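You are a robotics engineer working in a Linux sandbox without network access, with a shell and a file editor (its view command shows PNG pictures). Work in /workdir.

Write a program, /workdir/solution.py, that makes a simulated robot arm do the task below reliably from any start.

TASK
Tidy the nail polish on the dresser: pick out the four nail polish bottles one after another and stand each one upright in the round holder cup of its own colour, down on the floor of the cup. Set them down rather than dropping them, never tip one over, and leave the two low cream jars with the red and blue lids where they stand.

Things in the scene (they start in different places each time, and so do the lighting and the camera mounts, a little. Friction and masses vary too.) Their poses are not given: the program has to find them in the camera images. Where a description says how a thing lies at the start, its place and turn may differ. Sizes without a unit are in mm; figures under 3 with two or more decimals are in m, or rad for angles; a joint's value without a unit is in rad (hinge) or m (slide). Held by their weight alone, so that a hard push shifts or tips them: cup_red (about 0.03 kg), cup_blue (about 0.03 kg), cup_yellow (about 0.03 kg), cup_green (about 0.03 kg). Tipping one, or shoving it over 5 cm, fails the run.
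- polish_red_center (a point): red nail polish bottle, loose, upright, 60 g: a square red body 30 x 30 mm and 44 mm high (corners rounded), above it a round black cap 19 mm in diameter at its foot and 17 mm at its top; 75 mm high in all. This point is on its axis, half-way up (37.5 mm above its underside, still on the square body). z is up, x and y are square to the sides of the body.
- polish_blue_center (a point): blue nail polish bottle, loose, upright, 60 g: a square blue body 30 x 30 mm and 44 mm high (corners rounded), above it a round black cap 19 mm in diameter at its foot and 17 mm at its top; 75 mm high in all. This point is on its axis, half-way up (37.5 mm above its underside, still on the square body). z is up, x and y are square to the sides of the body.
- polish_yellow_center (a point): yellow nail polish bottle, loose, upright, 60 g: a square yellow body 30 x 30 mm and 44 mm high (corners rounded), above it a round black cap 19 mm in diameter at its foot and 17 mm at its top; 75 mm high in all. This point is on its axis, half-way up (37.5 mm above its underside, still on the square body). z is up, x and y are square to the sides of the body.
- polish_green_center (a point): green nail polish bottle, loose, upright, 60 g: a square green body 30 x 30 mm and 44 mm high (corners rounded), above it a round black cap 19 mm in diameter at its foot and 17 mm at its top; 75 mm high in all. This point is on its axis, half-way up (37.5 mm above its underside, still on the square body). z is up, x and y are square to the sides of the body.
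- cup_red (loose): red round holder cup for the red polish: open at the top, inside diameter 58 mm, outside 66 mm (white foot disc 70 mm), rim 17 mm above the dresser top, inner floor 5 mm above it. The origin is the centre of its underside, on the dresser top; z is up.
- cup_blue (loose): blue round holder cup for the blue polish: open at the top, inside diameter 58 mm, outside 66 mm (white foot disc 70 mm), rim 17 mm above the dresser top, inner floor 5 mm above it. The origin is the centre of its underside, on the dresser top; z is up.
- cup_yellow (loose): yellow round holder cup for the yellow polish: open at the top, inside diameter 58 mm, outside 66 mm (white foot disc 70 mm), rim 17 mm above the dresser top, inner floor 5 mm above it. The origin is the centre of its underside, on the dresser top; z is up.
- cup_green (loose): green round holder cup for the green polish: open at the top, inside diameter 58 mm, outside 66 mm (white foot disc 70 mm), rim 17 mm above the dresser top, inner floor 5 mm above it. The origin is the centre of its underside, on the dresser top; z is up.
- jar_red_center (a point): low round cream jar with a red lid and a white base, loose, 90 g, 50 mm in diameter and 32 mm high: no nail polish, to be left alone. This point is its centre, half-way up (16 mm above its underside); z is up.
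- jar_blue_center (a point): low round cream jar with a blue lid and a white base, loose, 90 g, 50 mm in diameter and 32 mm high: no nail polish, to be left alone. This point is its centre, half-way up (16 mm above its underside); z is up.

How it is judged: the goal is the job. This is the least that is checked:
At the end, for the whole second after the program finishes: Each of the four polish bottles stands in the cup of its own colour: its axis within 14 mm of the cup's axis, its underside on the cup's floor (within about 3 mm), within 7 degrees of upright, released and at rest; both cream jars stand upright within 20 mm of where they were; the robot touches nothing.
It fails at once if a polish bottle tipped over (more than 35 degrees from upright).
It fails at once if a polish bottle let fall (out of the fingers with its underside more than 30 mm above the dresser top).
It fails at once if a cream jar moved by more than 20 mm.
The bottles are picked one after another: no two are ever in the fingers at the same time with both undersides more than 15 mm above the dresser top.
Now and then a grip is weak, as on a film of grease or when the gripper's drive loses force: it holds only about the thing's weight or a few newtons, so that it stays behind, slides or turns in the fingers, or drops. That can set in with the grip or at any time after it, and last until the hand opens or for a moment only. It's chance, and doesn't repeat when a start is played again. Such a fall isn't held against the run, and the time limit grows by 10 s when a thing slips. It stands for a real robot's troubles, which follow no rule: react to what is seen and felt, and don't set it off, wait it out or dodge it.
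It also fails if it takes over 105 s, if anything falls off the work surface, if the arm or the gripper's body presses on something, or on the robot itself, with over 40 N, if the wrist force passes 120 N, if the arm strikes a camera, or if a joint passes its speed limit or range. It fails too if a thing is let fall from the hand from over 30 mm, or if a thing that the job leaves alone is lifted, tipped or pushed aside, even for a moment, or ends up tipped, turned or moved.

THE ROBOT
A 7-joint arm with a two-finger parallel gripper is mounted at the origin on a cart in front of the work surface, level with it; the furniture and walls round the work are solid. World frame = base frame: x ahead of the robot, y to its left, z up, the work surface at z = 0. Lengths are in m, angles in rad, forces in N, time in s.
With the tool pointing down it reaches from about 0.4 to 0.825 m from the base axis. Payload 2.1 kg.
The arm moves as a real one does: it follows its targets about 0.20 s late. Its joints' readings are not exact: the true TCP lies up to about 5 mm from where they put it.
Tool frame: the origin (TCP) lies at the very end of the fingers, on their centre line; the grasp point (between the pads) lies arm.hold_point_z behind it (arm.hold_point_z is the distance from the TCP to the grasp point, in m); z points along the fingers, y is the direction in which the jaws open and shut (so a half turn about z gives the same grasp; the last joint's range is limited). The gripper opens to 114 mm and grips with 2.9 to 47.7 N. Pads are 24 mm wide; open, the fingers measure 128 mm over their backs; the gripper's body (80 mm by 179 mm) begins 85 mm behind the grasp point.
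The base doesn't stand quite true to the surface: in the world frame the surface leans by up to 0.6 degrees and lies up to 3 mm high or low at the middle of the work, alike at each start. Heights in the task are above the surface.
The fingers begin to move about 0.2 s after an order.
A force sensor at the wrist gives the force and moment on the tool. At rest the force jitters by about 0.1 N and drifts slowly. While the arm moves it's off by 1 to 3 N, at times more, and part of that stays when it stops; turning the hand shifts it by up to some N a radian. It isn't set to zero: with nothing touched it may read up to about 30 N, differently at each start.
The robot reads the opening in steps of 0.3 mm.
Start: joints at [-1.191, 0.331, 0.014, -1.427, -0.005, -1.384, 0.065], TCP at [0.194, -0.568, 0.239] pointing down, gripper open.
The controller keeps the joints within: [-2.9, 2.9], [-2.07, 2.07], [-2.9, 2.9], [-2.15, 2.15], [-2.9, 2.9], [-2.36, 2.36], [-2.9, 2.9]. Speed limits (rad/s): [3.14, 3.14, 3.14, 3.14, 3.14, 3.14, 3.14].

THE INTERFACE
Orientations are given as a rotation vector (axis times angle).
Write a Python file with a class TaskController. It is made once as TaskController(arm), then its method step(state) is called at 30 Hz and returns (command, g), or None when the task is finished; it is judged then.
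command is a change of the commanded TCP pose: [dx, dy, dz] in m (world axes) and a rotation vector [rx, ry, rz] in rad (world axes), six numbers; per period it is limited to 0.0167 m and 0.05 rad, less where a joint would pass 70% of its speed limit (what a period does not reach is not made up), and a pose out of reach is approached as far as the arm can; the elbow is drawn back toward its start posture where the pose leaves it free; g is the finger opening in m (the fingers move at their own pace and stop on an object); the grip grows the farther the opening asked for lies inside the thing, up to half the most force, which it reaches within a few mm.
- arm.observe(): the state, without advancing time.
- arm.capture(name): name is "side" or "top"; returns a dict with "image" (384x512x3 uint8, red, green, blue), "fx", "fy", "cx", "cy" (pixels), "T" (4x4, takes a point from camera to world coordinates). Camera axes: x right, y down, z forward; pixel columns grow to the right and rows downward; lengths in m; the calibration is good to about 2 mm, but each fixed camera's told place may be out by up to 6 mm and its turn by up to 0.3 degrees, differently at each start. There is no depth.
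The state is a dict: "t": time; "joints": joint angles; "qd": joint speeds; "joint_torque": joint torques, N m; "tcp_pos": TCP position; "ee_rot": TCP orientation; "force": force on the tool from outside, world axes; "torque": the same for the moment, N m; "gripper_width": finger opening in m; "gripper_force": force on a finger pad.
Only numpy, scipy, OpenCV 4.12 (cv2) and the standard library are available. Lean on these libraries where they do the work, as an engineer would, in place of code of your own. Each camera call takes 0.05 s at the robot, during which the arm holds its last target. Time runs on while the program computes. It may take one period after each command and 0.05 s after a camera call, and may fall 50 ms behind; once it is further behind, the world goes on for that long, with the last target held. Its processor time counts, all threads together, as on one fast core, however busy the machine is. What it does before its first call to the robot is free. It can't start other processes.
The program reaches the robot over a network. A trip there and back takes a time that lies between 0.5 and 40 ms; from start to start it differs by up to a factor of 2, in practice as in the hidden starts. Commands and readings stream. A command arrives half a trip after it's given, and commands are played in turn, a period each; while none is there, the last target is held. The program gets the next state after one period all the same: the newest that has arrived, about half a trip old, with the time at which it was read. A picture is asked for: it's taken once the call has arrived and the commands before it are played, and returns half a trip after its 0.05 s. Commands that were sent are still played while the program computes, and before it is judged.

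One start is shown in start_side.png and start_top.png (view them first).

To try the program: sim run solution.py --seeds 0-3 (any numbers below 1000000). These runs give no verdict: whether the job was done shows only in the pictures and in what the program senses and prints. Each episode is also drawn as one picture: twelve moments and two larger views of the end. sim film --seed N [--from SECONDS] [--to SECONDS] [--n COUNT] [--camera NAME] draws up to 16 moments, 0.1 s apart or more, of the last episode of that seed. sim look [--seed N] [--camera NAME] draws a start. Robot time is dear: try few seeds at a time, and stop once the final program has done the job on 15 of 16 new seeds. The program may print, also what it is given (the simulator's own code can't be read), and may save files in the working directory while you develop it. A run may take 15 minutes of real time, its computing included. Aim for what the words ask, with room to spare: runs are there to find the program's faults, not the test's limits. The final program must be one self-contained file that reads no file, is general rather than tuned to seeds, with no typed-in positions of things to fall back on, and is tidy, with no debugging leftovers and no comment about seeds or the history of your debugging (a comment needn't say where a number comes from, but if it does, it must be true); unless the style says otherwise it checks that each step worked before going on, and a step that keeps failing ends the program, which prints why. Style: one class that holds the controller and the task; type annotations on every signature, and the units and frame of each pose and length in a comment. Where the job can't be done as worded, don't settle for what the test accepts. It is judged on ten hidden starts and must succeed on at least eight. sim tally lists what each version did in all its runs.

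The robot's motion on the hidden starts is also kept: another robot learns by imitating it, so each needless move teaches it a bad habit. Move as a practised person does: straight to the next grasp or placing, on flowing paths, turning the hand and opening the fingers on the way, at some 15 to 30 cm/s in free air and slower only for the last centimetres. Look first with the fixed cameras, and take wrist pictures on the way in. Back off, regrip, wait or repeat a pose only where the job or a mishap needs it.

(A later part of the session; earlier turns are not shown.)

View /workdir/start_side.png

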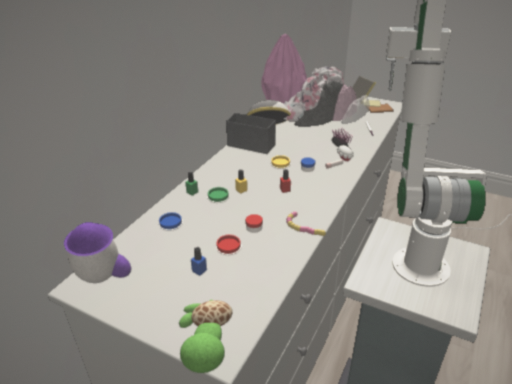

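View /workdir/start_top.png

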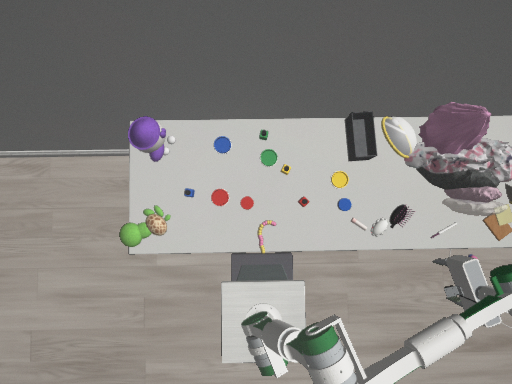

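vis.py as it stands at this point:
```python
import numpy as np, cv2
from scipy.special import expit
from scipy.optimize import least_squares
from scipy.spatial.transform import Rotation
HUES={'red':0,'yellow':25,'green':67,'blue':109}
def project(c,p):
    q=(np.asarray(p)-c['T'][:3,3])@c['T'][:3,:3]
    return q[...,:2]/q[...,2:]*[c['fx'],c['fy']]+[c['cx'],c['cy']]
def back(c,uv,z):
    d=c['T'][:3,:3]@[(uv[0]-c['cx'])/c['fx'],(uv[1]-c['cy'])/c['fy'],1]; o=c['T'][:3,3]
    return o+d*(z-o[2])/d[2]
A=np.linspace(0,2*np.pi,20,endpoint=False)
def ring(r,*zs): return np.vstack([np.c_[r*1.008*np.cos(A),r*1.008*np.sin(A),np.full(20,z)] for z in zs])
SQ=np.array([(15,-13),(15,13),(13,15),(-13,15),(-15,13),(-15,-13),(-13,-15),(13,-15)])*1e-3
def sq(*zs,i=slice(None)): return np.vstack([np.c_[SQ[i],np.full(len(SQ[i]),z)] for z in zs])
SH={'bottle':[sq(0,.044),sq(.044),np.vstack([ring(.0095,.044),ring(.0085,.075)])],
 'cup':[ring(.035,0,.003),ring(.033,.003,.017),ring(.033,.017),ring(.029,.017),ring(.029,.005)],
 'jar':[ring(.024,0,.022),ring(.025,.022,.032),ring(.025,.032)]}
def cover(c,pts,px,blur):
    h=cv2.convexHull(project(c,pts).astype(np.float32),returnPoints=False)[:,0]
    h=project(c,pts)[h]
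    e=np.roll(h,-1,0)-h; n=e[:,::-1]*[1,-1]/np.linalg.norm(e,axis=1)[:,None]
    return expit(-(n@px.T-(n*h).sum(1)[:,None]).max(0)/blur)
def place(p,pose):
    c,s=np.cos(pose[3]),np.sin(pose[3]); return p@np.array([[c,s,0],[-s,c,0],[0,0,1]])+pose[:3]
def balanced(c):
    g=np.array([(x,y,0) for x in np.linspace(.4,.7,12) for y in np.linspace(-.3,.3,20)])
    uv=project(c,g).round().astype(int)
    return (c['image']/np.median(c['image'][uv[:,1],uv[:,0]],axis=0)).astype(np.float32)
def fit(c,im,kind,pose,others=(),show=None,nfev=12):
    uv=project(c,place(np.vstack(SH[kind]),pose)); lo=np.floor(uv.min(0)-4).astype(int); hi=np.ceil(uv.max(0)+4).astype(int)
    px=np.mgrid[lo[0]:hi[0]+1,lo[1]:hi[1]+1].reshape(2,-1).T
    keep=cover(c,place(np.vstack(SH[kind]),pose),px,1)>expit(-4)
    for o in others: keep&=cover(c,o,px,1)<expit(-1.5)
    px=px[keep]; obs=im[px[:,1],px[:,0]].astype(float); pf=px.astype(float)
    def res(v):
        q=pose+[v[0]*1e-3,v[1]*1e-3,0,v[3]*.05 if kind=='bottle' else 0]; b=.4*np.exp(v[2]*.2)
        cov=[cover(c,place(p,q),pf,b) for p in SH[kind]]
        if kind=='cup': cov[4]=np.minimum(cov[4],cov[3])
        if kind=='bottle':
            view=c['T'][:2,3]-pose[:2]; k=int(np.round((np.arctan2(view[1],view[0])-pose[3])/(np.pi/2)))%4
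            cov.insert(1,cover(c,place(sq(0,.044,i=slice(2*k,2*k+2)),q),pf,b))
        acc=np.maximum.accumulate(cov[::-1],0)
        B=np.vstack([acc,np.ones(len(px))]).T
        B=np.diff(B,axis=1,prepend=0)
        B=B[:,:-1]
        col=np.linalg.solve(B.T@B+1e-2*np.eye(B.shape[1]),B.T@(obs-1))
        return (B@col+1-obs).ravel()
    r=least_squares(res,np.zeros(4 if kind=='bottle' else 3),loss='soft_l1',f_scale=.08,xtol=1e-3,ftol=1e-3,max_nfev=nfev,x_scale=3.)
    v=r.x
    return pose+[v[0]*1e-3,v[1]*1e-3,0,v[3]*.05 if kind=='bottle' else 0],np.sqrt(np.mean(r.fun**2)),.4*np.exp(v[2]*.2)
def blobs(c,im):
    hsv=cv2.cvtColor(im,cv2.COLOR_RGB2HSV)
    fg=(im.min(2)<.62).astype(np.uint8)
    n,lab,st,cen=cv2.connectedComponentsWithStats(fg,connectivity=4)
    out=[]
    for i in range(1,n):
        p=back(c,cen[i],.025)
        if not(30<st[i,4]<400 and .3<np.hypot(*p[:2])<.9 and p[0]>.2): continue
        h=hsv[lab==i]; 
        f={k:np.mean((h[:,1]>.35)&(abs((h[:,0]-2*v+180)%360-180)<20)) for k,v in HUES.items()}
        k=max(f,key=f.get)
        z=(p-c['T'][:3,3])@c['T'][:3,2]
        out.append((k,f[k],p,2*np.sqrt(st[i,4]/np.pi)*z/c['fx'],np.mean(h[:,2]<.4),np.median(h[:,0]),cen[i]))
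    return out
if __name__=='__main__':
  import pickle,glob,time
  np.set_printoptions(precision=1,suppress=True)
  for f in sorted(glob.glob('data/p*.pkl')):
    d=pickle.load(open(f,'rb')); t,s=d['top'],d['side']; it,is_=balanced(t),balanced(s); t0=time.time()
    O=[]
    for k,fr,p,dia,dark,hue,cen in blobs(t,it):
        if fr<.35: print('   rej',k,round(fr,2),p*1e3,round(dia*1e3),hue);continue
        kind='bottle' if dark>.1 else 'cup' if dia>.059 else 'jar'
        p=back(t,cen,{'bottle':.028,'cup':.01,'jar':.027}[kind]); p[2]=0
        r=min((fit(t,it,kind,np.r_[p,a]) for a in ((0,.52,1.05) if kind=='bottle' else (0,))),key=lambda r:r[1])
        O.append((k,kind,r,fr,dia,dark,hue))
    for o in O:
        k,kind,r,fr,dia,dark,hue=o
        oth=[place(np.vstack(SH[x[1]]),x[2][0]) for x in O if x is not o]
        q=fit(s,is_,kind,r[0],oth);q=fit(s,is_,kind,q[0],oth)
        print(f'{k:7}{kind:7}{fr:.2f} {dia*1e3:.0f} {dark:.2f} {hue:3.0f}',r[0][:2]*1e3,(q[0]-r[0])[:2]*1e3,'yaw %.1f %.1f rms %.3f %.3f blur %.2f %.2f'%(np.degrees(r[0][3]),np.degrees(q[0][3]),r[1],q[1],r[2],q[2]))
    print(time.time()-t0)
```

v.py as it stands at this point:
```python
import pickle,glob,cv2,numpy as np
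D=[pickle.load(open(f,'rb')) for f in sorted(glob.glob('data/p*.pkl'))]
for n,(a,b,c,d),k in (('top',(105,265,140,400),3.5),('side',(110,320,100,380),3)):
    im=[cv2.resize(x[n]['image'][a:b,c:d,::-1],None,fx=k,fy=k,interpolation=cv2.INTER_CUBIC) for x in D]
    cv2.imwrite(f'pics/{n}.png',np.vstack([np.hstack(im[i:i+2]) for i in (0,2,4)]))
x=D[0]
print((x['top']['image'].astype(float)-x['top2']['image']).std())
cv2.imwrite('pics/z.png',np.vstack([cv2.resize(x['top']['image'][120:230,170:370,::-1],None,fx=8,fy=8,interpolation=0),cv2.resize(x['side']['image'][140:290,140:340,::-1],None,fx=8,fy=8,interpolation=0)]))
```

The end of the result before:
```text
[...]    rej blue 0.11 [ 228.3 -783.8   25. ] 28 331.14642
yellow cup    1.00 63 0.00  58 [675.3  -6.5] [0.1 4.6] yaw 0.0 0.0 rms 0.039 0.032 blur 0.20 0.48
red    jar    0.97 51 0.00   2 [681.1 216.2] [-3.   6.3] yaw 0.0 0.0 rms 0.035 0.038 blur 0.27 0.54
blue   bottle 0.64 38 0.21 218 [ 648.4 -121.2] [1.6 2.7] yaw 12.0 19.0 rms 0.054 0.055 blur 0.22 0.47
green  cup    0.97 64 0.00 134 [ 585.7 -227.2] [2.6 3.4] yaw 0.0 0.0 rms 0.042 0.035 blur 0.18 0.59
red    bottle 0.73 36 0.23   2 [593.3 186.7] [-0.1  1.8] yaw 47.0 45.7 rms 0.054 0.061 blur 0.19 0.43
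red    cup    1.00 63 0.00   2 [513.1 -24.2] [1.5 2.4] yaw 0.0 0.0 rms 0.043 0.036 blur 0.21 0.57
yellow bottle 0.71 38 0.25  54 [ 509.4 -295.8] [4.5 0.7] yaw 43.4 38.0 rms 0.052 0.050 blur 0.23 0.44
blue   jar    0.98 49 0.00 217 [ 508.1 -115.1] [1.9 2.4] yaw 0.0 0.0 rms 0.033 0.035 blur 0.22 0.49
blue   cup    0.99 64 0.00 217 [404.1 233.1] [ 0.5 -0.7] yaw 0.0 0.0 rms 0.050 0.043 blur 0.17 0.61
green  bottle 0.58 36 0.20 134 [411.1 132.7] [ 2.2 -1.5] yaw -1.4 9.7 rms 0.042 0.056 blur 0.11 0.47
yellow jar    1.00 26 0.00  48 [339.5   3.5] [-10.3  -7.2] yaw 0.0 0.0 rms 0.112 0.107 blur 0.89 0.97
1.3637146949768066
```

```bash
cd /workdir; cat > t2.py <<'E'
import vis,re,pickle,glob
src=open('vis.py').read().split("if __name__")[0].replace("slice(2*k,2*k+2)","[(3*k-2+j)%12 for j in range(4)]")
exec(src)
np.set_printoptions(precision=1,suppress=True,linewidth=200)
for R in (2,3,4,5,6.5):
  SQ=np.array([(15-R)*np.sqrt(2)*np.array([np.cos(a),np.sin(a)])+R*np.array([np.cos(a+b),np.sin(a+b)]) for a in np.pi/4+np.arange(4)*np.pi/2 for b in (-np.pi/4,0,np.pi/4)])*1e-3
  SH['bottle'][:2]=[sq(0,.044),sq(.044)]
  out=[]
  for f in sorted(glob.glob('data/p*.pkl')):
    d=pickle.load(open(f,'rb')); t,s=d['top'],d['side']; it,is_=balanced(t),balanced(s)
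    for k,fr,p,dia,dark,hue,cen in blobs(t,it):
        if fr>.35 and .033<dia<.044:
            p=back(t,cen,.028);p[2]=0
            r=min((fit(t,it,'bottle',np.r_[p,a]) for a in (0,.52,1.05)),key=lambda r:r[1])
            q=fit(s,is_,'bottle',r[0]);q=fit(s,is_,'bottle',q[0])
            out.append((r[1],q[1],q[2],np.degrees(q[0][3]-r[0][3])))
  out=np.array(out);print(R,np.median(out[:,:3],0)*1000,out[:,3])
E
OMP_NUM_THREADS=1 python3 t2.py
cat > t3.py <<'E'
from vis import *
import pickle,glob
d=pickle.load(open(sorted(glob.glob('data/p*.pkl'))[0],'rb'));t,s=d['top'],d['side']
for n,a,b in (('box',(140+725/3.5,105+193/3.5),(100+502/3,110+60/3)),):
  for z in (.06,.08,.1,.12): print(n,back(t,a,z),back(s,b,z))
E
python3 t3.py
```

```text
2 [ 54.2  72.8 473.6] [ 12.   -9.4  -1.2  -3.8 -12.8  -7.3  -8.2   1.4   9.6   4.7 -18.7  -9.3   1.8   5.1 -10.8 -11.5   3.5   7.4 -18.5  16.    8.1  -1.3  -4.3  11.6]
3 [ 52.1  71.1 472.8] [  8.8  -6.8  -2.4  -1.8  -9.3  -5.1  -5.9   2.4   8.4   3.1 -15.5  -7.8   2.    5.4  -8.1  -9.4   5.6   6.9 -15.6  14.2   6.1  -0.6  -3.1   8.4]
4 [ 50.6  69.4 472.1] [  7.5  -3.   -2.   -1.4  -7.3  -3.1  -4.6   2.3   6.1   2.4 -13.3  -7.    1.2   5.5  -6.5  -6.2   4.    3.7 -13.1  10.3   3.8  -0.1  -1.7   5.9]
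5 [ 50.3  68.  476.4] [  5.7  -1.4  -1.2  -1.8  -1.3  -0.2  -1.    2.    1.7   1.7  -8.7  -4.8   2.6   4.2  -4.3  -2.9   4.4  -0.3 -10.5   9.4  -1.2   0.7  -0.1   3.7]
6.5 [ 51.2  65.6 478.6] [ 1.8  1.7  1.  -1.   4.1  5.1  3.7  2.3 -3.2 -0.3  4.7  4.5  2.5  3.6  2.4  1.3  3.  -4.  -0.7  6.7 -6.7  1.4  5.1 -2.1]
box [ 0.59428815 -0.32257603  0.06      ] [ 0.63890996 -0.42207433  0.06      ]
box [ 0.59203828 -0.31755369  0.08      ] [ 0.62090066 -0.38485813  0.08      ]
box [ 0.58978841 -0.31253134  0.1       ] [ 0.60289136 -0.34764193  0.1       ]
box [ 0.58753854 -0.30750899  0.12      ] [ 0.58488206 -0.31042573  0.12      ]
```

```bash
cd /workdir; cat > t2.py <<'E'
import vis,re,pickle,glob
src=open('vis.py').read().split("if __name__")[0].replace("slice(2*k,2*k+2)","[(3*k-2+j)%12 for j in range(4)]").replace("    v=r.x\n","""    v=r.x
    if show is not None:
        I=np.ones((3,44,30,3));a=px-lo;e=res(v).reshape(-1,3)
        I[0,a[:,1],a[:,0]]=obs;I[1,a[:,1],a[:,0]]=obs+e;I[2,a[:,1],a[:,0]]=.5+e*2
        show.append(np.vstack(I))
""")
exec(src)
np.set_printoptions(precision=1,suppress=True,linewidth=200)
for R in (6,):
  SQ=np.array([(15-R)*np.sqrt(2)*np.array([np.cos(a),np.sin(a)])+R*np.array([np.cos(a+b),np.sin(a+b)]) for a in np.pi/4+np.arange(4)*np.pi/2 for b in (-np.pi/4,0,np.pi/4)])*1e-3
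  SH['bottle'][:2]=[sq(0,.044),sq(.044)]
  out=[];S=[]
  for f in sorted(glob.glob('data/p*.pkl'))[:3]:
    d=pickle.load(open(f,'rb')); t,s=d['top'],d['side']; it,is_=balanced(t),balanced(s)
    for k,fr,p,dia,dark,hue,cen in blobs(t,it):
        if fr>.35 and .033<dia<.044:
            p=back(t,cen,.028);p[2]=0
            r=min((fit(t,it,'bottle',np.r_[p,a]) for a in (0,.52,1.05)),key=lambda r:r[1])
            q=fit(s,is_,'bottle',r[0]);q=fit(s,is_,'bottle',q[0],show=S)
  cv2.imwrite('pics/z.png',cv2.resize(np.hstack(S[:10])[...,::-1]*220,None,fx=6,fy=6,interpolation=0))
E
OMP_NUM_THREADS=1 python3 t2.py
```

View /workdir/pics/z.png

```text
[ WARN:0@2.914] global loadsave.cpp:1063 imwrite_ Unsupported depth image for selected encoder is fallbacked to CV_8U.
```

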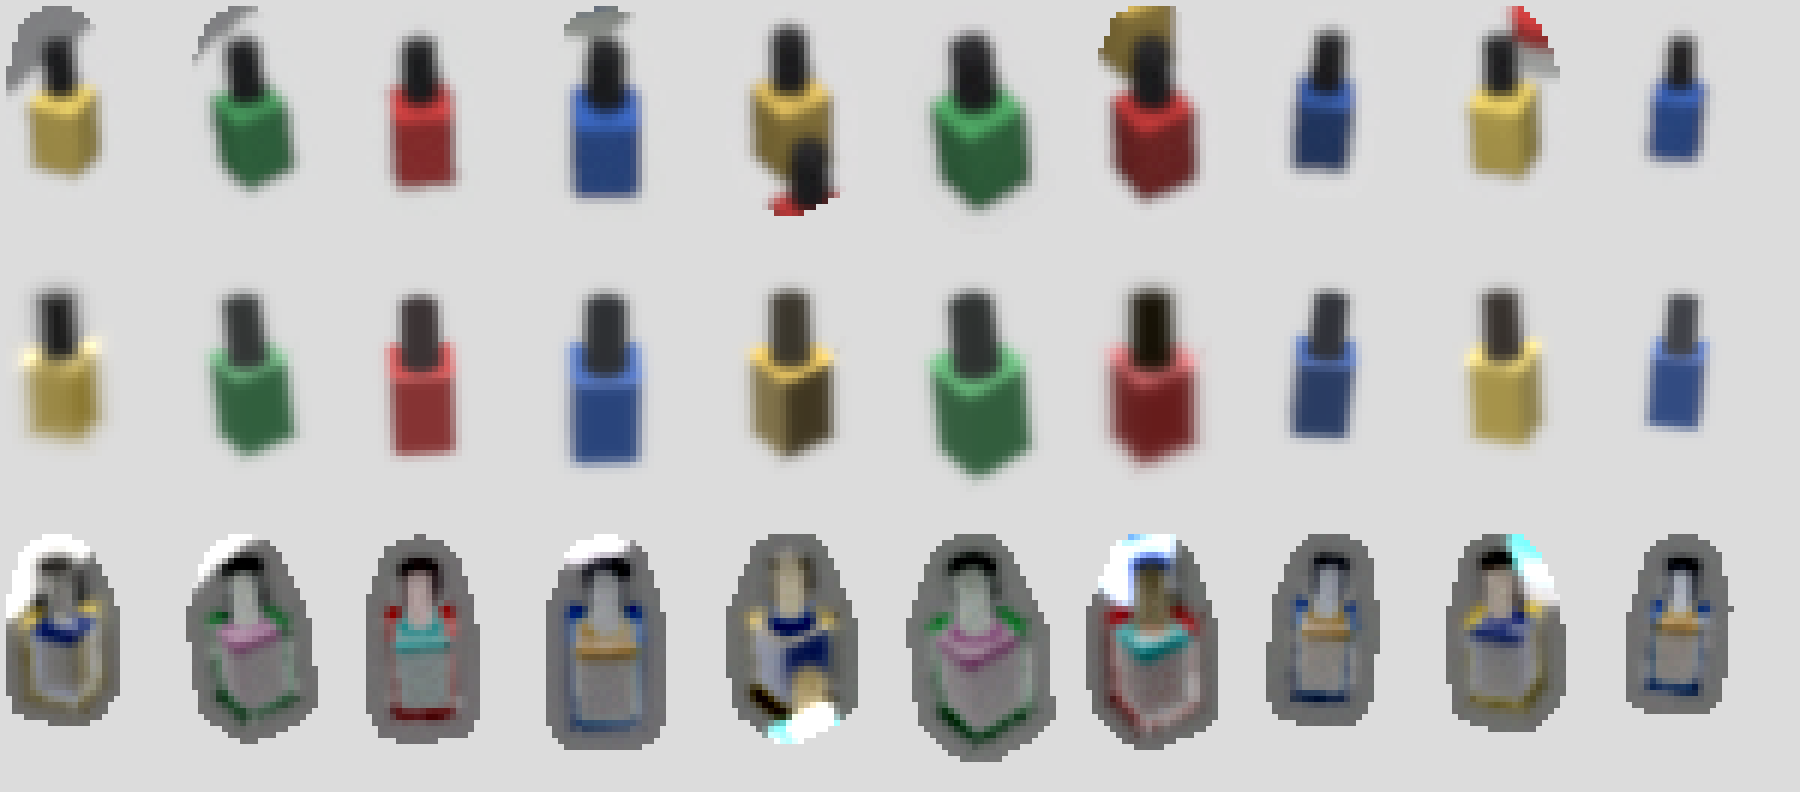

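```bash
cd /workdir; cat > t4.py <<'E'
exec(open('t2.py').read().split("for R in")[0])
from scipy.optimize import minimize
def setshape(x):
  global SQ
  R,hb,z0,zc,hc,W=x
  SQ=np.array([(W-R)*np.sqrt(2)*np.array([np.cos(a),np.sin(a)])+R*np.array([np.cos(a+b),np.sin(a+b)]) for a in np.pi/4+np.arange(4)*np.pi/2 for b in (-np.pi/4,0,np.pi/4)])*1e-3
  SH['bottle']=[sq(0,hb*1e-3),sq(hb*1e-3),np.vstack([ring(.0095,zc*1e-3),ring(.0085,hc*1e-3),ring(z0*1e-3,.075)])]
  globals()['HB']=hb*1e-3
exec(src[src.index('def fit'):src.index('def blobs')].replace('.044','HB'))
x=np.array([4,40,5,43,72,15.]);setshape(x)
L=[]
for f in sorted(glob.glob('data/p*.pkl')):
    d=pickle.load(open(f,'rb')); t,s=d['top'],d['side']; it,is_=balanced(t),balanced(s)
    for k,fr,p,dia,dark,hue,cen in blobs(t,it):
        if fr>.35 and .033<dia<.044:
            p=back(t,cen,.028);p[2]=0
            r=min((fit(t,it,'bottle',np.r_[p,a]) for a in (0,.52,1.05)),key=lambda r:r[1])
            q=fit(s,is_,'bottle',r[0]);q=fit(s,is_,'bottle',q[0])
            if q[1]<.055:L.append((s,is_,q[0],t,it,r[0]))
print(len(L))
def cost(x):
    setshape(x); return np.mean([fit(l[0],l[1],'bottle',l[2])[1] for l in L])
best=cost(x)
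for st in (1,1,.5,.5):
  for i in range(5):
    for sg in (1,-1):
      y=x.copy();y[i]+=sg*st;c=cost(y)
      if c<best: best,x=c,y;break
  print(x,best)
setshape(x)
print(np.degrees([fit(l[0],l[1],'bottle',l[2])[0][3]-fit(l[3],l[4],'bottle',l[5])[0][3] for l in L]))
E
OMP_NUM_THREADS=1 python3 t4.py
```

```text
17
[ 5. 39.  4. 44. 71. 15.] 0.038726898755987664
[ 6. 39.  3. 44. 70. 15.] 0.03480597130883781
[ 6.5 38.5  2.5 43.5 69.5 15. ] 0.03314325071554767
[ 6.5 38.   2.  43.5 69.  15. ] 0.0322645926123237
[ 0.1  3.7  1.4  1.3  3.4  1.7  1.6  1.2  2.3  5.5 -1.4 -0.8  5.6 -6.3  1.3  5.2 -0.6]
```

```bash
cd /workdir; cat > probe2.py <<'E'
import pickle,time
E
sed '/if __name__/,$d' vis.py >> probe2.py
cat >> probe2.py <<'E'
class TaskController:
    def __init__(s, arm):
        s.arm=arm; s.st=arm.observe(); s.p=np.array(s.st['tcp_pos']); s.R=Rotation.from_rotvec(s.st['ee_rot']); s.g=.06; s.log=[]; s.im=[]; s.gen=s.run()
    def snap(s,n): s.im.append((n,s.arm.capture('top'),s.arm.capture('side'),s.st))
    def move(s,p,yaw,T):
        p0=s.p.copy();R0=s.R;rv=(Rotation.from_euler('xz',[np.pi,yaw])*R0.inv()).as_rotvec();n=int(T*30)
        for i in range(1,n+1):
            u=i/n;u=u**3*(10-15*u+6*u*u);q=p0+(np.array(p)-p0)*u;R=Rotation.from_rotvec(rv*u)*R0
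            c=np.r_[q-s.p,(R*s.R.inv()).as_rotvec()];s.p=q;s.R=R;yield c
    def wait(s,T):
        for i in range(int(T*30)): yield np.zeros(6)
    def run(s):
        s.snap('start');t=s.im[0][1];it=balanced(t);B={};C={}
        for k,fr,p,dia,dark,hue,cen in blobs(t,it):
            if fr>.35 and .033<dia<.044:
                p=back(t,cen,.028);p[2]=0
                B[k]=min((fit(t,it,'bottle',np.r_[p,a]) for a in (0,.52,1.05)),key=lambda r:r[1])[0]
            if fr>.8 and dia>.059: C[k]=back(t,cen,.01)
        for k in ('blue','green'):
            b=B[k];c=C[k];y=(b[3]+np.pi/4)%(np.pi/2)-np.pi/4;print(b,c,y)
            yield from s.move([*b[:2],.11],y,2.8)
            yield from s.move([*b[:2],.02],y,1);yield from s.wait(.7);s.snap('open')
            s.g=.01;yield from s.wait(1.2);s.snap('closed')
            yield from s.move([*b[:2],.11],y,.8)
            yield from s.move([*c[:2],.11],y,2.8)
            yield from s.move([*c[:2],.045],y,.8);yield from s.wait(.6);s.snap('hover')
            f0=s.st['force'][2]
            while s.p[2]>.016 and s.st['force'][2]-f0<4:
                s.p=s.p-[0,0,.0007];yield np.array([0,0,-.0007,0,0,0])
            print('contact',s.p,s.st['tcp_pos'])
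            yield from s.wait(.5)
            s.g=.055;yield from s.wait(.8);s.snap('rel')
            yield from s.move([*c[:2],.11],y,.8)
        yield from s.move([.45,-.45,.2],y,2);yield from s.wait(.3);s.snap('end')
    def step(s,st):
        s.st=st;s.log.append((st,s.p.copy(),s.R.as_rotvec(),s.g))
        c=next(s.gen,None)
        if c is None:
            pickle.dump((s.log,s.im),open('data/m.pkl','wb'));return None
        return c,s.g
E
sim run probe2.py --seeds 3
```

```text
seed 3: ran (32.88 s, 0.18 s of it while the program computed)
  peaks (forces smoothed over 0.04 s; joint_speed as a share of its limit): {'wrist_N': 22.71, 'joint_speed': 0.24}
  printed:
    [ 0.44892503 -0.14100493  0.          0.46309024] [0.47822239 0.09800445 0.01      ] 0.46309024180391756
    contact [0.47822239 0.09800445 0.0198    ] [0.4764258  0.09668053 0.02609511]
    [ 0.54689769  0.35596435  0.         -0.27483173] [ 0.6135457  -0.23701003  0.01      ] -0.2748317251134288
    contact [ 0.6135457  -0.23701003  0.0219    ] [ 0.61162872 -0.2384233   0.02833979]
seed 3 drawn, picture: /workdir/pics/film_7_3.png
1 run
```

```bash
cd /workdir; cat > v2.py <<'E'
from vis import *
import pickle
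log,im=pickle.load(open('data/m.pkl','rb'))
rows=[[],[]]
for n,t,s,st in im[1:-1]:
    for r,c in zip(rows,(s,t)):
        u,v=project(c,st['tcp_pos']+[0,0,.03]).astype(int)
        r.append(cv2.resize(c['image'][v-45:v+35,u-40:u+40,::-1],None,fx=5.5,fy=5.5,interpolation=2))
cv2.imwrite('pics/z.png',np.vstack([np.hstack(r[i:i+4]) for r in rows for i in (0,4)]))
try:
  import matplotlib;matplotlib.use('Agg');import matplotlib.pyplot as P
  T=np.array([l[0]['t'] for l in log]);g=lambda k:np.array([l[0][k] for l in log])
  f,a=P.subplots(6,1,figsize=(18,16),sharex=True)
  a[0].plot(T,g('tcp_pos'));a[1].plot(T,1e3*(g('tcp_pos')-np.roll([l[1] for l in log],6,0)));a[2].plot(T,g('force')-g('force')[0]);a[3].plot(T,g('gripper_width')*1e3,T,g('gripper_force'),T,[l[3]*1e3 for l in log])
  a[4].plot(T,np.degrees((Rotation.from_rotvec(g('ee_rot'))*Rotation.from_rotvec(np.roll([l[2] for l in log],6,0)).inv()).as_rotvec()));a[5].plot(T,g('joints'))
  for x in a:x.grid()
  P.tight_layout();P.savefig('pics/p.png')
except ImportError as e: print(e)
np.set_printoptions(precision=1,suppress=True,linewidth=200)
for i,l in enumerate(log[:480]):
    s=l[0]
    if i%8==0 or 160<i<195 or 365<i<400: print(i,'%.2f'%s['t'],l[1]*1e3,(s['tcp_pos']-log[max(i-6,0)][1])*1e3,s['force']-log[0][0]['force'],'%.1f %.1f %.0f'%(s['gripper_width']*1e3,s['gripper_force'],l[3]*1e3))
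E
python3 v2.py
```

View /workdir/pics/z.png

View /workdir/pics/film_7_3.png

```text
No module named 'matplotlib'
0 0.00 [ 195.7 -566.5  236.4] [0. 0. 0.] [0. 0. 0.] 113.4 0.0 60
8 0.57 [ 197.5 -563.3  235.4] [-0.3 -0.2  0.4] [-0.2 -0.2 -0. ] 109.8 0.0 60
16 0.83 [ 208.5 -544.9  229.9] [-1.8 -0.2  1.7] [-0.5  0.7 -1.1] 75.6 0.0 60
24 1.10 [ 232.3 -504.9  218.1] [-0.3  1.3  1.4] [ 0.2 -0.  -0.8] 60.0 0.0 60
32 1.37 [ 267.9 -445.2  200.3] [0.6 1.5 1.6] [-1.3 -1.   2. ] 60.0 0.0 60
40 1.63 [ 311.  -372.7  178.8] [1.2 1.2 1.9] [-1.6 -1.2  0.4] 60.0 0.0 60
48 1.90 [ 355.8 -297.5  156.5] [1.1 0.6 2.3] [-0.7 -1.3 -2.4] 60.0 0.0 60
56 2.17 [ 395.8 -230.3  136.5] [-0.8  0.8  2.5] [-2.2  0.6 -0.7] 60.0 0.0 60
64 2.43 [ 425.8 -179.9  121.5] [-2.1  0.5  4.5] [-1.4 -0.8  1.6] 60.0 0.0 60
72 2.70 [ 443.  -150.9  112.9] [-3.3 -0.2  5. ] [-0.9  0.3 -1.8] 60.0 0.0 60
80 2.97 [ 448.7 -141.4  110.1] [-3.8 -0.6  2.4] [-1.1 -0.6 -1.2] 60.0 0.0 60
88 3.23 [ 448.9 -141.   108.3] [-3.6 -1.9  1.8] [-1.7 -0.9 -0.4] 60.0 0.0 60
96 3.50 [ 448.9 -141.    81.4] [ 0.1 -3.2  0.7] [-1.8 -0.9  0.2] 60.0 0.0 60
104 3.77 [ 448.9 -141.    38.9] [-1.6 -3.3  0.5] [-1.1 -0.1  0.7] 60.0 0.0 60
112 4.03 [ 448.9 -141.    20.2] [-1.3 -1.7  4. ] [-1.5 -1.1 -0.4] 60.0 0.0 60
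120 4.30 [ 448.9 -141.    20. ] [-1.7 -1.8  3.5] [-1.5 -0.3 -0.2] 60.0 0.0 60
128 4.57 [ 448.9 -141.    20. ] [-3.2 -1.1  1.6] [-1.9 -0.2 -0.1] 60.0 0.0 60
136 4.95 [ 448.9 -141.    20. ] [-2.4 -1.2  1.9] [-2.3 -0.1 -0.3] 60.0 0.0 10
144 5.22 [ 448.9 -141.    20. ] [-2.  -1.3  2.1] [-1.9 -0.2 -0.7] 52.5 0.0 10
152 5.48 [ 448.9 -141.    20. ] [-1.9 -1.4  2.1] [-1.5 -0.5 -0.7] 30.0 23.8 10
160 5.75 [ 448.9 -141.    20. ] [-1.9 -1.4  2.1] [-1.3 -0.2 -0.7] 30.0 23.8 10
161 5.78 [ 448.9 -141.    20. ] [-1.9 -1.4  2.1] [-1.3 -0.3 -0.8] 30.0 23.8 10
162 5.82 [ 448.9 -141.    20. ] [-1.9 -1.4  2.1] [-1.2 -0.3 -0.7] 30.0 23.8 10
163 5.85 [ 448.9 -141.    20. ] [-1.9 -1.3  2.1] [-1.3 -0.1 -1. ] 30.0 23.8 10
164 5.88 [ 448.9 -141.    20. ] [-1.9 -1.3  2.1] [-1.4 -0.  -0.9] 30.0 23.8 10
165 5.92 [ 448.9 -141.    20. ] [-1.9 -1.4  2.1] [-1.4 -0.3 -0.9] 30.0 23.8 10
166 5.95 [ 448.9 -141.    20. ] [-1.9 -1.4  2.1] [-1.4 -0.3 -0.9] 30.0 23.8 10
167 5.98 [ 448.9 -141.    20. ] [-1.9 -1.4  2.1] [-1.5 -0.1 -0.7] 30.0 23.8 10
168 6.02 [ 448.9 -141.    20. ] [-1.9 -1.3  2.1] [-1.4 -0.1 -1.1] 30.0 23.8 10
169 6.05 [ 448.9 -141.    20. ] [-1.9 -1.4  2.1] [-1.4 -0.3 -0.8] 30.0 23.8 10
170 6.08 [ 448.9 -141.    20. ] [-1.9 -1.4  2.1] [-1.6 -0.3 -1.1] 30.0 23.8 10
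171 6.12 [ 448.9 -141.    20. ] [-1.9 -1.4  2.1] [-1.6 -0.3 -0.9] 30.0 23.8 10
172 6.27 [ 448.9 -141.    20.1] [-1.9 -1.4  2.1] [-1.4 -0.2 -1. ] 30.0 23.8 10
173 6.30 [ 448.9 -141.    20.5] [-1.9 -1.4  2.1] [-1.5 -0.4 -0.9] 30.0 23.8 10
174 6.33 [ 448.9 -141.    21.4] [-1.9 -1.4  2.1] [-1.5 -0.3 -1.2] 30.0 23.8 10
175 6.37 [ 448.9 -141.    23.2] [-1.9 -1.4  2.2] [-1.5 -0.2 -1.2] 30.0 23.8 10
176 6.40 [ 448.9 -141.    25.8] [-1.9 -1.4  2.3] [-1.2 -0.1 -1.2] 30.0 23.8 10
177 6.43 [ 448.9 -141.    29.3] [-2.  -1.4  2.5] [-1.4 -0.4 -1.1] 30.0 23.8 10
178 6.47 [ 448.9 -141.    33.7] [-2.2 -1.3  2.7] [-1.4 -0.3 -1.1] 30.0 23.8 10
179 6.50 [ 448.9 -141.    38.9] [-2.6 -1.2  2.9] [-1.7 -0.2 -1.4] 30.0 23.8 10
180 6.53 [ 448.9 -141.    44.8] [-3.  -1.1  3.4] [-2.5 -0.1 -1.3] 30.0 23.8 10
181 6.57 [ 448.9 -141.    51.2] [-3.1 -1.1  4. ] [-1.8  0.2 -1.3] 30.0 23.8 10
182 6.60 [ 448.9 -141.    58. ] [-3.  -1.1  4.6] [-1.4 -0.3 -0.3] 30.0 23.8 10
183 6.63 [ 448.9 -141.    65. ] [-2.9 -1.2  5.1] [-0.9  0.9 -1.3] 30.0 23.8 10
184 6.67 [ 448.9 -141.    72. ] [-2.7 -1.2  5.4] [-1.2  0.7 -1.6] 30.0 23.8 10
185 6.70 [ 448.9 -141.    78.8] [-2.4 -1.3  5.5] [-1.8  0.7 -1.7] 30.0 23.8 10
186 6.73 [ 448.9 -141.    85.2] [-2.3 -1.4  5.3] [-1.2  0.2 -1.1] 30.0 23.8 10
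187 6.77 [ 448.9 -141.    91.1] [-2.1 -1.4  4.9] [-0.9  1.1 -0.9] 30.0 23.8 10
188 6.80 [ 448.9 -141.    96.3] [-1.9 -1.4  4.2] [-1.3 -0.5 -1.9] 30.0 23.8 10
189 6.83 [ 448.9 -141.   100.7] [-1.8 -1.5  3.5] [-2.3  0.  -1.6] 30.0 23.8 10
190 6.87 [ 448.9 -141.   104.2] [-1.6 -1.5  2.7] [-1.3 -0.5 -1.7] 30.0 23.8 10
191 6.90 [ 448.9 -141.   106.8] [-1.5 -1.6  1.9] [-1.4 -0.3 -1.6] 30.0 23.8 10
192 6.93 [ 448.9 -141.   108.6] [-1.4 -1.6  1. ] [-1.1 -0.5 -0.9] 30.0 23.8 10
193 6.97 [ 448.9 -141.   109.5] [-1.3 -1.6  0.2] [-1.3  0.7 -0.8] 30.0 23.8 10
194 7.00 [ 448.9 -141.   109.9] [-1.2 -1.6 -0.5] [-1.  -0.5 -0.5] 30.0 23.8 10
200 7.20 [ 449.  -140.5  110. ] [-1.8 -1.4 -0.7] [-1.5 -0.4 -0.9] 30.0 23.8 10
208 7.47 [ 449.8 -134.1  110. ] [-2.1 -0.7  1.7] [-1.7 -0.3 -1.2] 30.0 23.8 10
216 7.73 [ 452.  -116.3  110. ] [-0.2 -0.7  3.4] [-1.6 -1.1 -0.8] 30.0 23.8 10
224 8.00 [455.6 -86.6 110. ] [-1.1 -0.1  2.8] [-2.3 -0.7 -0.9] 30.0 23.8 10
232 8.27 [460.3 -47.9 110. ] [-1.4  0.5  2.3] [-2.4 -0.  -0.1] 30.0 23.8 10
240 8.53 [465.5  -5.5 110. ] [-1.2  0.2  2.3] [-1.4 -1.1 -1.1] 30.0 23.8 10
248 8.80 [470.4  34.6 110. ] [-3.5 -0.4  2.1] [-2.4 -0.3 -1. ] 30.0 23.8 10
256 9.07 [474.4  66.9 110. ] [-3.8  0.1  2.3] [-0.9  0.4 -1.1] 30.0 23.8 10
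264 9.33 [477.   87.8 110. ] [-2.4 -1.2  2.2] [-2.2 -1.2 -1.1] 30.0 23.8 10
272 9.60 [478.1  96.8 110. ] [-2.1 -1.   2.1] [-1.9 -0.4 -0.5] 30.0 23.8 10
280 9.87 [478.2  98.  110. ] [-2.  -1.8  2.1] [-1.9 -0.2 -1.1] 30.0 23.8 10
288 10.13 [478.2  98.   92.1] [-0.7 -1.3  0.9] [-2.3 -0.5 -0.5] 30.0 23.8 10
296 10.40 [478.2  98.   54.9] [-0.8 -1.1  0.4] [-1.8  0.4 -1.5] 30.0 23.8 10
304 10.67 [478.2  98.   45. ] [-2.1 -1.4  4.4] [-1.9 -0.7 -1.7] 30.0 23.8 10
312 10.93 [478.2  98.   45. ] [-1.8 -1.3  2.8] [-1.7 -0.3 -0.6] 30.0 23.8 10
320 11.20 [478.2  98.   45. ] [-2.4 -1.5  2. ] [-1.6 -0.1 -0.8] 30.0 23.8 10
328 11.58 [478.2  98.   40.1] [-2.6 -1.6  1.1] [-2.1 -0.2 -0.8] 30.0 23.8 10
336 11.85 [478.2  98.   34.5] [-0.7 -1.   2.6] [-1.5 -0.3 -1.5] 30.0 23.8 10
344 12.12 [478.2  98.   28.9] [-1.4 -1.2  2.3] [-1.5 -0.1 -0.6] 30.0 23.8 10
352 12.38 [478.2  98.   23.3] [-1.8 -1.3  2.1] [-1.8 -0.2 -0.8] 30.0 23.8 10
360 12.65 [478.2  98.   19.8] [-1.6 -1.3  4.1] [-4.5  0.3 15. ] 30.0 23.8 10
366 12.85 [478.2  98.   19.8] [-1.6 -1.3  6.1] [-6.2  0.1 20.7] 30.0 23.9 10
367 12.88 [478.2  98.   19.8] [-1.6 -1.3  6.1] [-6.3  0.3 21. ] 30.0 23.9 10
368 12.92 [478.2  98.   19.8] [-1.6 -1.3  6.1] [-6.1  0.4 21.5] 30.0 23.9 10
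369 12.95 [478.2  98.   19.8] [-1.6 -1.3  6.1] [-6.2  0.4 21.4] 30.0 23.9 10
370 12.98 [478.2  98.   19.8] [-1.6 -1.3  6.1] [-6.2  0.3 21.5] 30.0 23.9 10
371 13.02 [478.2  98.   19.8] [-1.6 -1.3  6.1] [-6.3  0.4 21.5] 30.0 23.9 10
372 13.05 [478.2  98.   19.8] [-1.6 -1.3  6.1] [-6.2  0.3 21.5] 30.0 23.9 10
373 13.08 [478.2  98.   19.8] [-1.6 -1.3  6.1] [-6.4  0.3 21.4] 30.0 23.9 55
374 13.12 [478.2  98.   19.8] [-1.6 -1.3  6.1] [-6.6  0.4 21.4] 30.0 23.9 55
375 13.15 [478.2  98.   19.8] [-1.6 -1.3  6.1] [-6.3  0.3 21.5] 30.0 23.9 55
376 13.18 [478.2  98.   19.8] [-1.6 -1.3  6.1] [-6.3  0.3 21.6] 30.0 23.9 55
377 13.22 [478.2  98.   19.8] [-1.6 -1.3  6.1] [-6.4  0.1 21.6] 30.0 23.9 55
378 13.25 [478.2  98.   19.8] [-1.6 -1.3  6.1] [-6.2  0.3 21.6] 30.0 23.9 55
379 13.28 [478.2  98.   19.8] [ 0.1 -0.8  5.1] [-1.8 -1.8  0. ] 30.9 0.0 55
380 13.32 [478.2  98.   19.8] [ 1.7 -0.4  3.7] [-0.1  0.1 -0.9] 33.6 0.0 55
381 13.35 [478.2  98.   19.8] [ 0.8 -0.9  3.3] [-1.6 -0.9  0.3] 37.3 0.0 55
382 13.38 [478.2  98.   19.8] [-0.6 -1.4  2.8] [-1.2 -0.9  0.3] 41.4 0.0 55
383 13.42 [478.2  98.   19.8] [-2.  -1.9  2.5] [-3.3 -1.1  0.3] 45.6 0.0 55
384 13.45 [478.2  98.   19.8] [-2.  -1.9  2.2] [-1.8 -0.5 -0.3] 50.0 0.0 55
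385 13.48 [478.2  98.   19.8] [-2. -2.  2.] [-1.3 -0.5 -0.2] 52.5 0.0 55
386 13.52 [478.2  98.   19.8] [-2.2 -2.   1.9] [-1.8 -0.5 -0.3] 53.7 0.0 55
387 13.55 [478.2  98.   19.8] [-2.3 -1.9  1.9] [-1.8 -0.2 -0.4] 54.5 0.0 55
388 13.58 [478.2  98.   19.8] [-2.3 -1.9  1.8] [-1.7 -0.2 -0.8] 54.8 0.0 55
389 13.62 [478.2  98.   19.8] [-2.4 -1.8  1.8] [-1.7 -0.4 -0.6] 54.8 0.0 55
390 13.65 [478.2  98.   19.8] [-2.5 -1.8  1.8] [-1.2 -0.  -0.6] 55.0 0.0 55
391 13.68 [478.2  98.   19.8] [-2.5 -1.8  1.7] [-1.5 -0.3 -0.3] 55.0 0.0 55
392 13.72 [478.2  98.   19.8] [-2.6 -1.8  1.7] [-1.7 -0.3 -0.5] 55.0 0.0 55
393 13.75 [478.2  98.   19.8] [-2.6 -1.7  1.7] [-1.7 -0.4 -0.1] 55.0 0.0 55
394 13.78 [478.2  98.   19.8] [-2.7 -1.7  1.7] [-1.8 -0.5 -0.2] 55.0 0.0 55
395 13.82 [478.2  98.   19.8] [-2.7 -1.7  1.7] [-1.5 -0.5 -0.1] 55.0 0.0 55
396 13.85 [478.2  98.   19.8] [-2.8 -1.7  1.7] [-1.7 -0.5 -0.3] 55.0 0.0 55
397 14.00 [478.2  98.   19.9] [-2.9 -1.7  1.7] [-1.9 -0.1 -0.1] 55.0 0.0 55
398 14.03 [478.2  98.   20.3] [-3.  -1.7  1.7] [-1.8 -0.2 -0.2] 55.0 0.0 55
399 14.07 [478.2  98.   21.2] [-3.  -1.7  1.7] [-1.7  0.  -0.3] 55.0 0.0 55
400 14.10 [478.2  98.   23. ] [-3.  -1.7  1.7] [-1.8 -0.  -0.2] 55.0 0.0 55
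408 14.37 [478.2  98.   64.9] [-3.4 -2.2  4.7] [-1.3 -0.7 -0.5] 55.0 0.0 55
416 14.63 [478.2  98.  106.8] [-1.8 -1.8  1.6] [-1.9 -0.7 -0.1] 55.0 0.0 55
424 14.90 [478.3  98.3 110. ] [-1.9 -1.5 -1.4] [-2.3 -0.7 -0.5] 55.0 0.0 55
432 15.17 [479.8 104.  110. ] [-2.  -0.9  1.7] [-1.4 -0.1  0.3] 55.0 0.0 55
440 15.43 [484.5 121.6 110. ] [-1.2 -1.   3.5] [-1.7 -0.6 -0.4] 55.0 0.0 55
448 15.70 [492.6 152.1 110. ] [-1.  -0.7  3. ] [-0.1 -1.1 -0.7] 55.0 0.0 55
456 15.97 [503.5 192.9 110. ] [-0.9 -0.8  3.1] [-0.8 -1.7 -1.1] 55.0 0.0 55
464 16.23 [515.6 238.5 110. ] [-0.8 -1.   3.1] [ 0.4 -1.2  1.3] 55.0 0.0 55
472 16.50 [527.3 282.4 110. ] [-0.9 -1.4  3.1] [-2.1 -0.3 -0.2] 55.0 0.0 55
```

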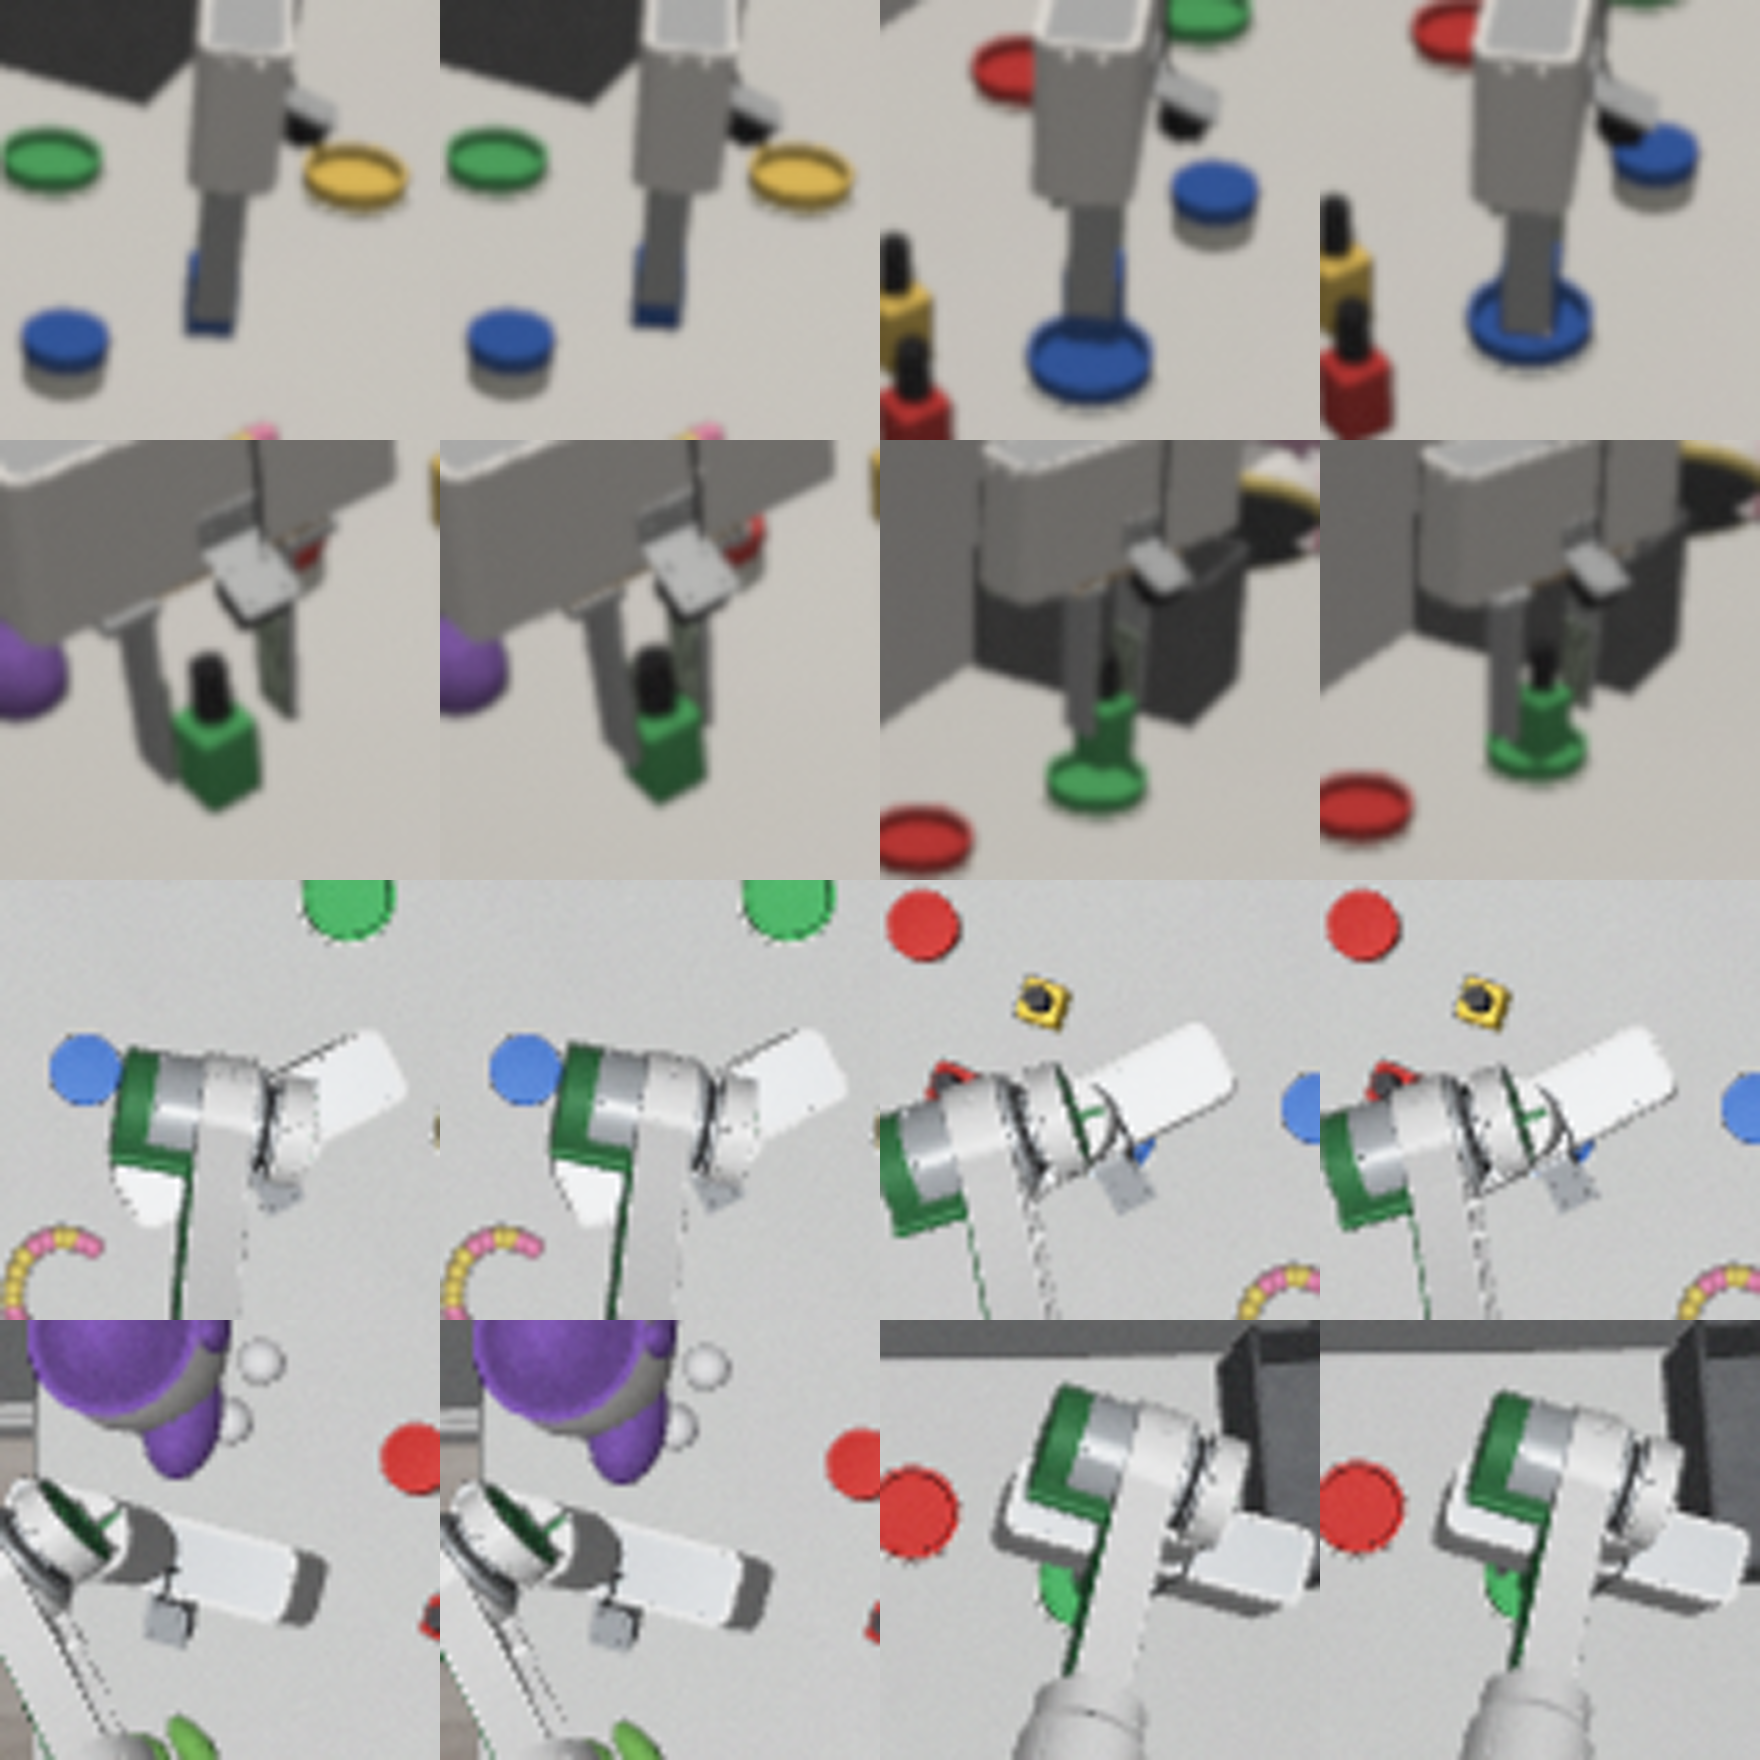

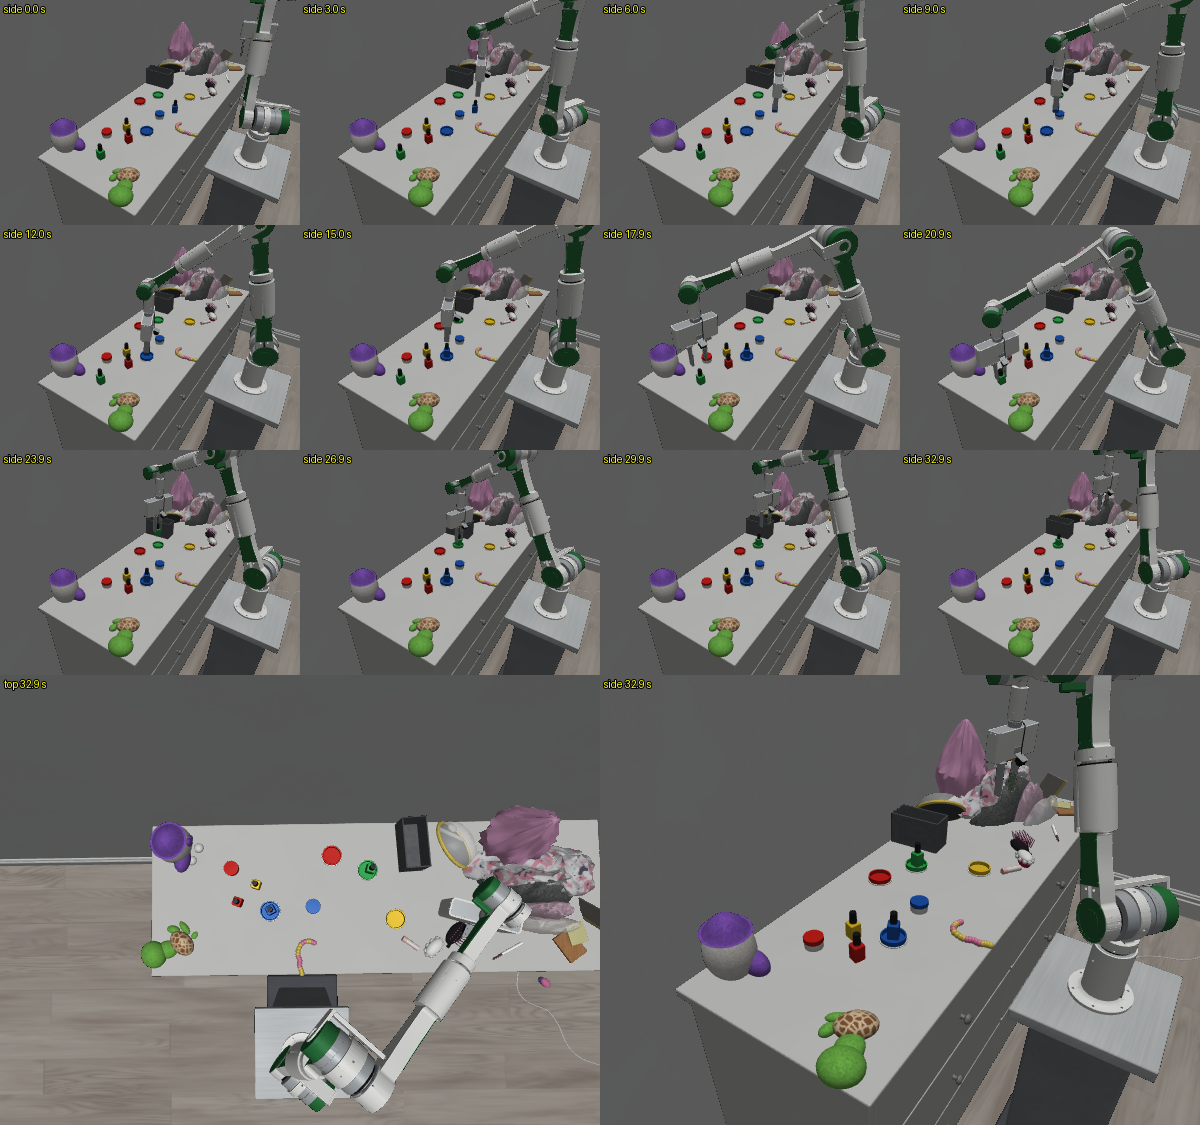

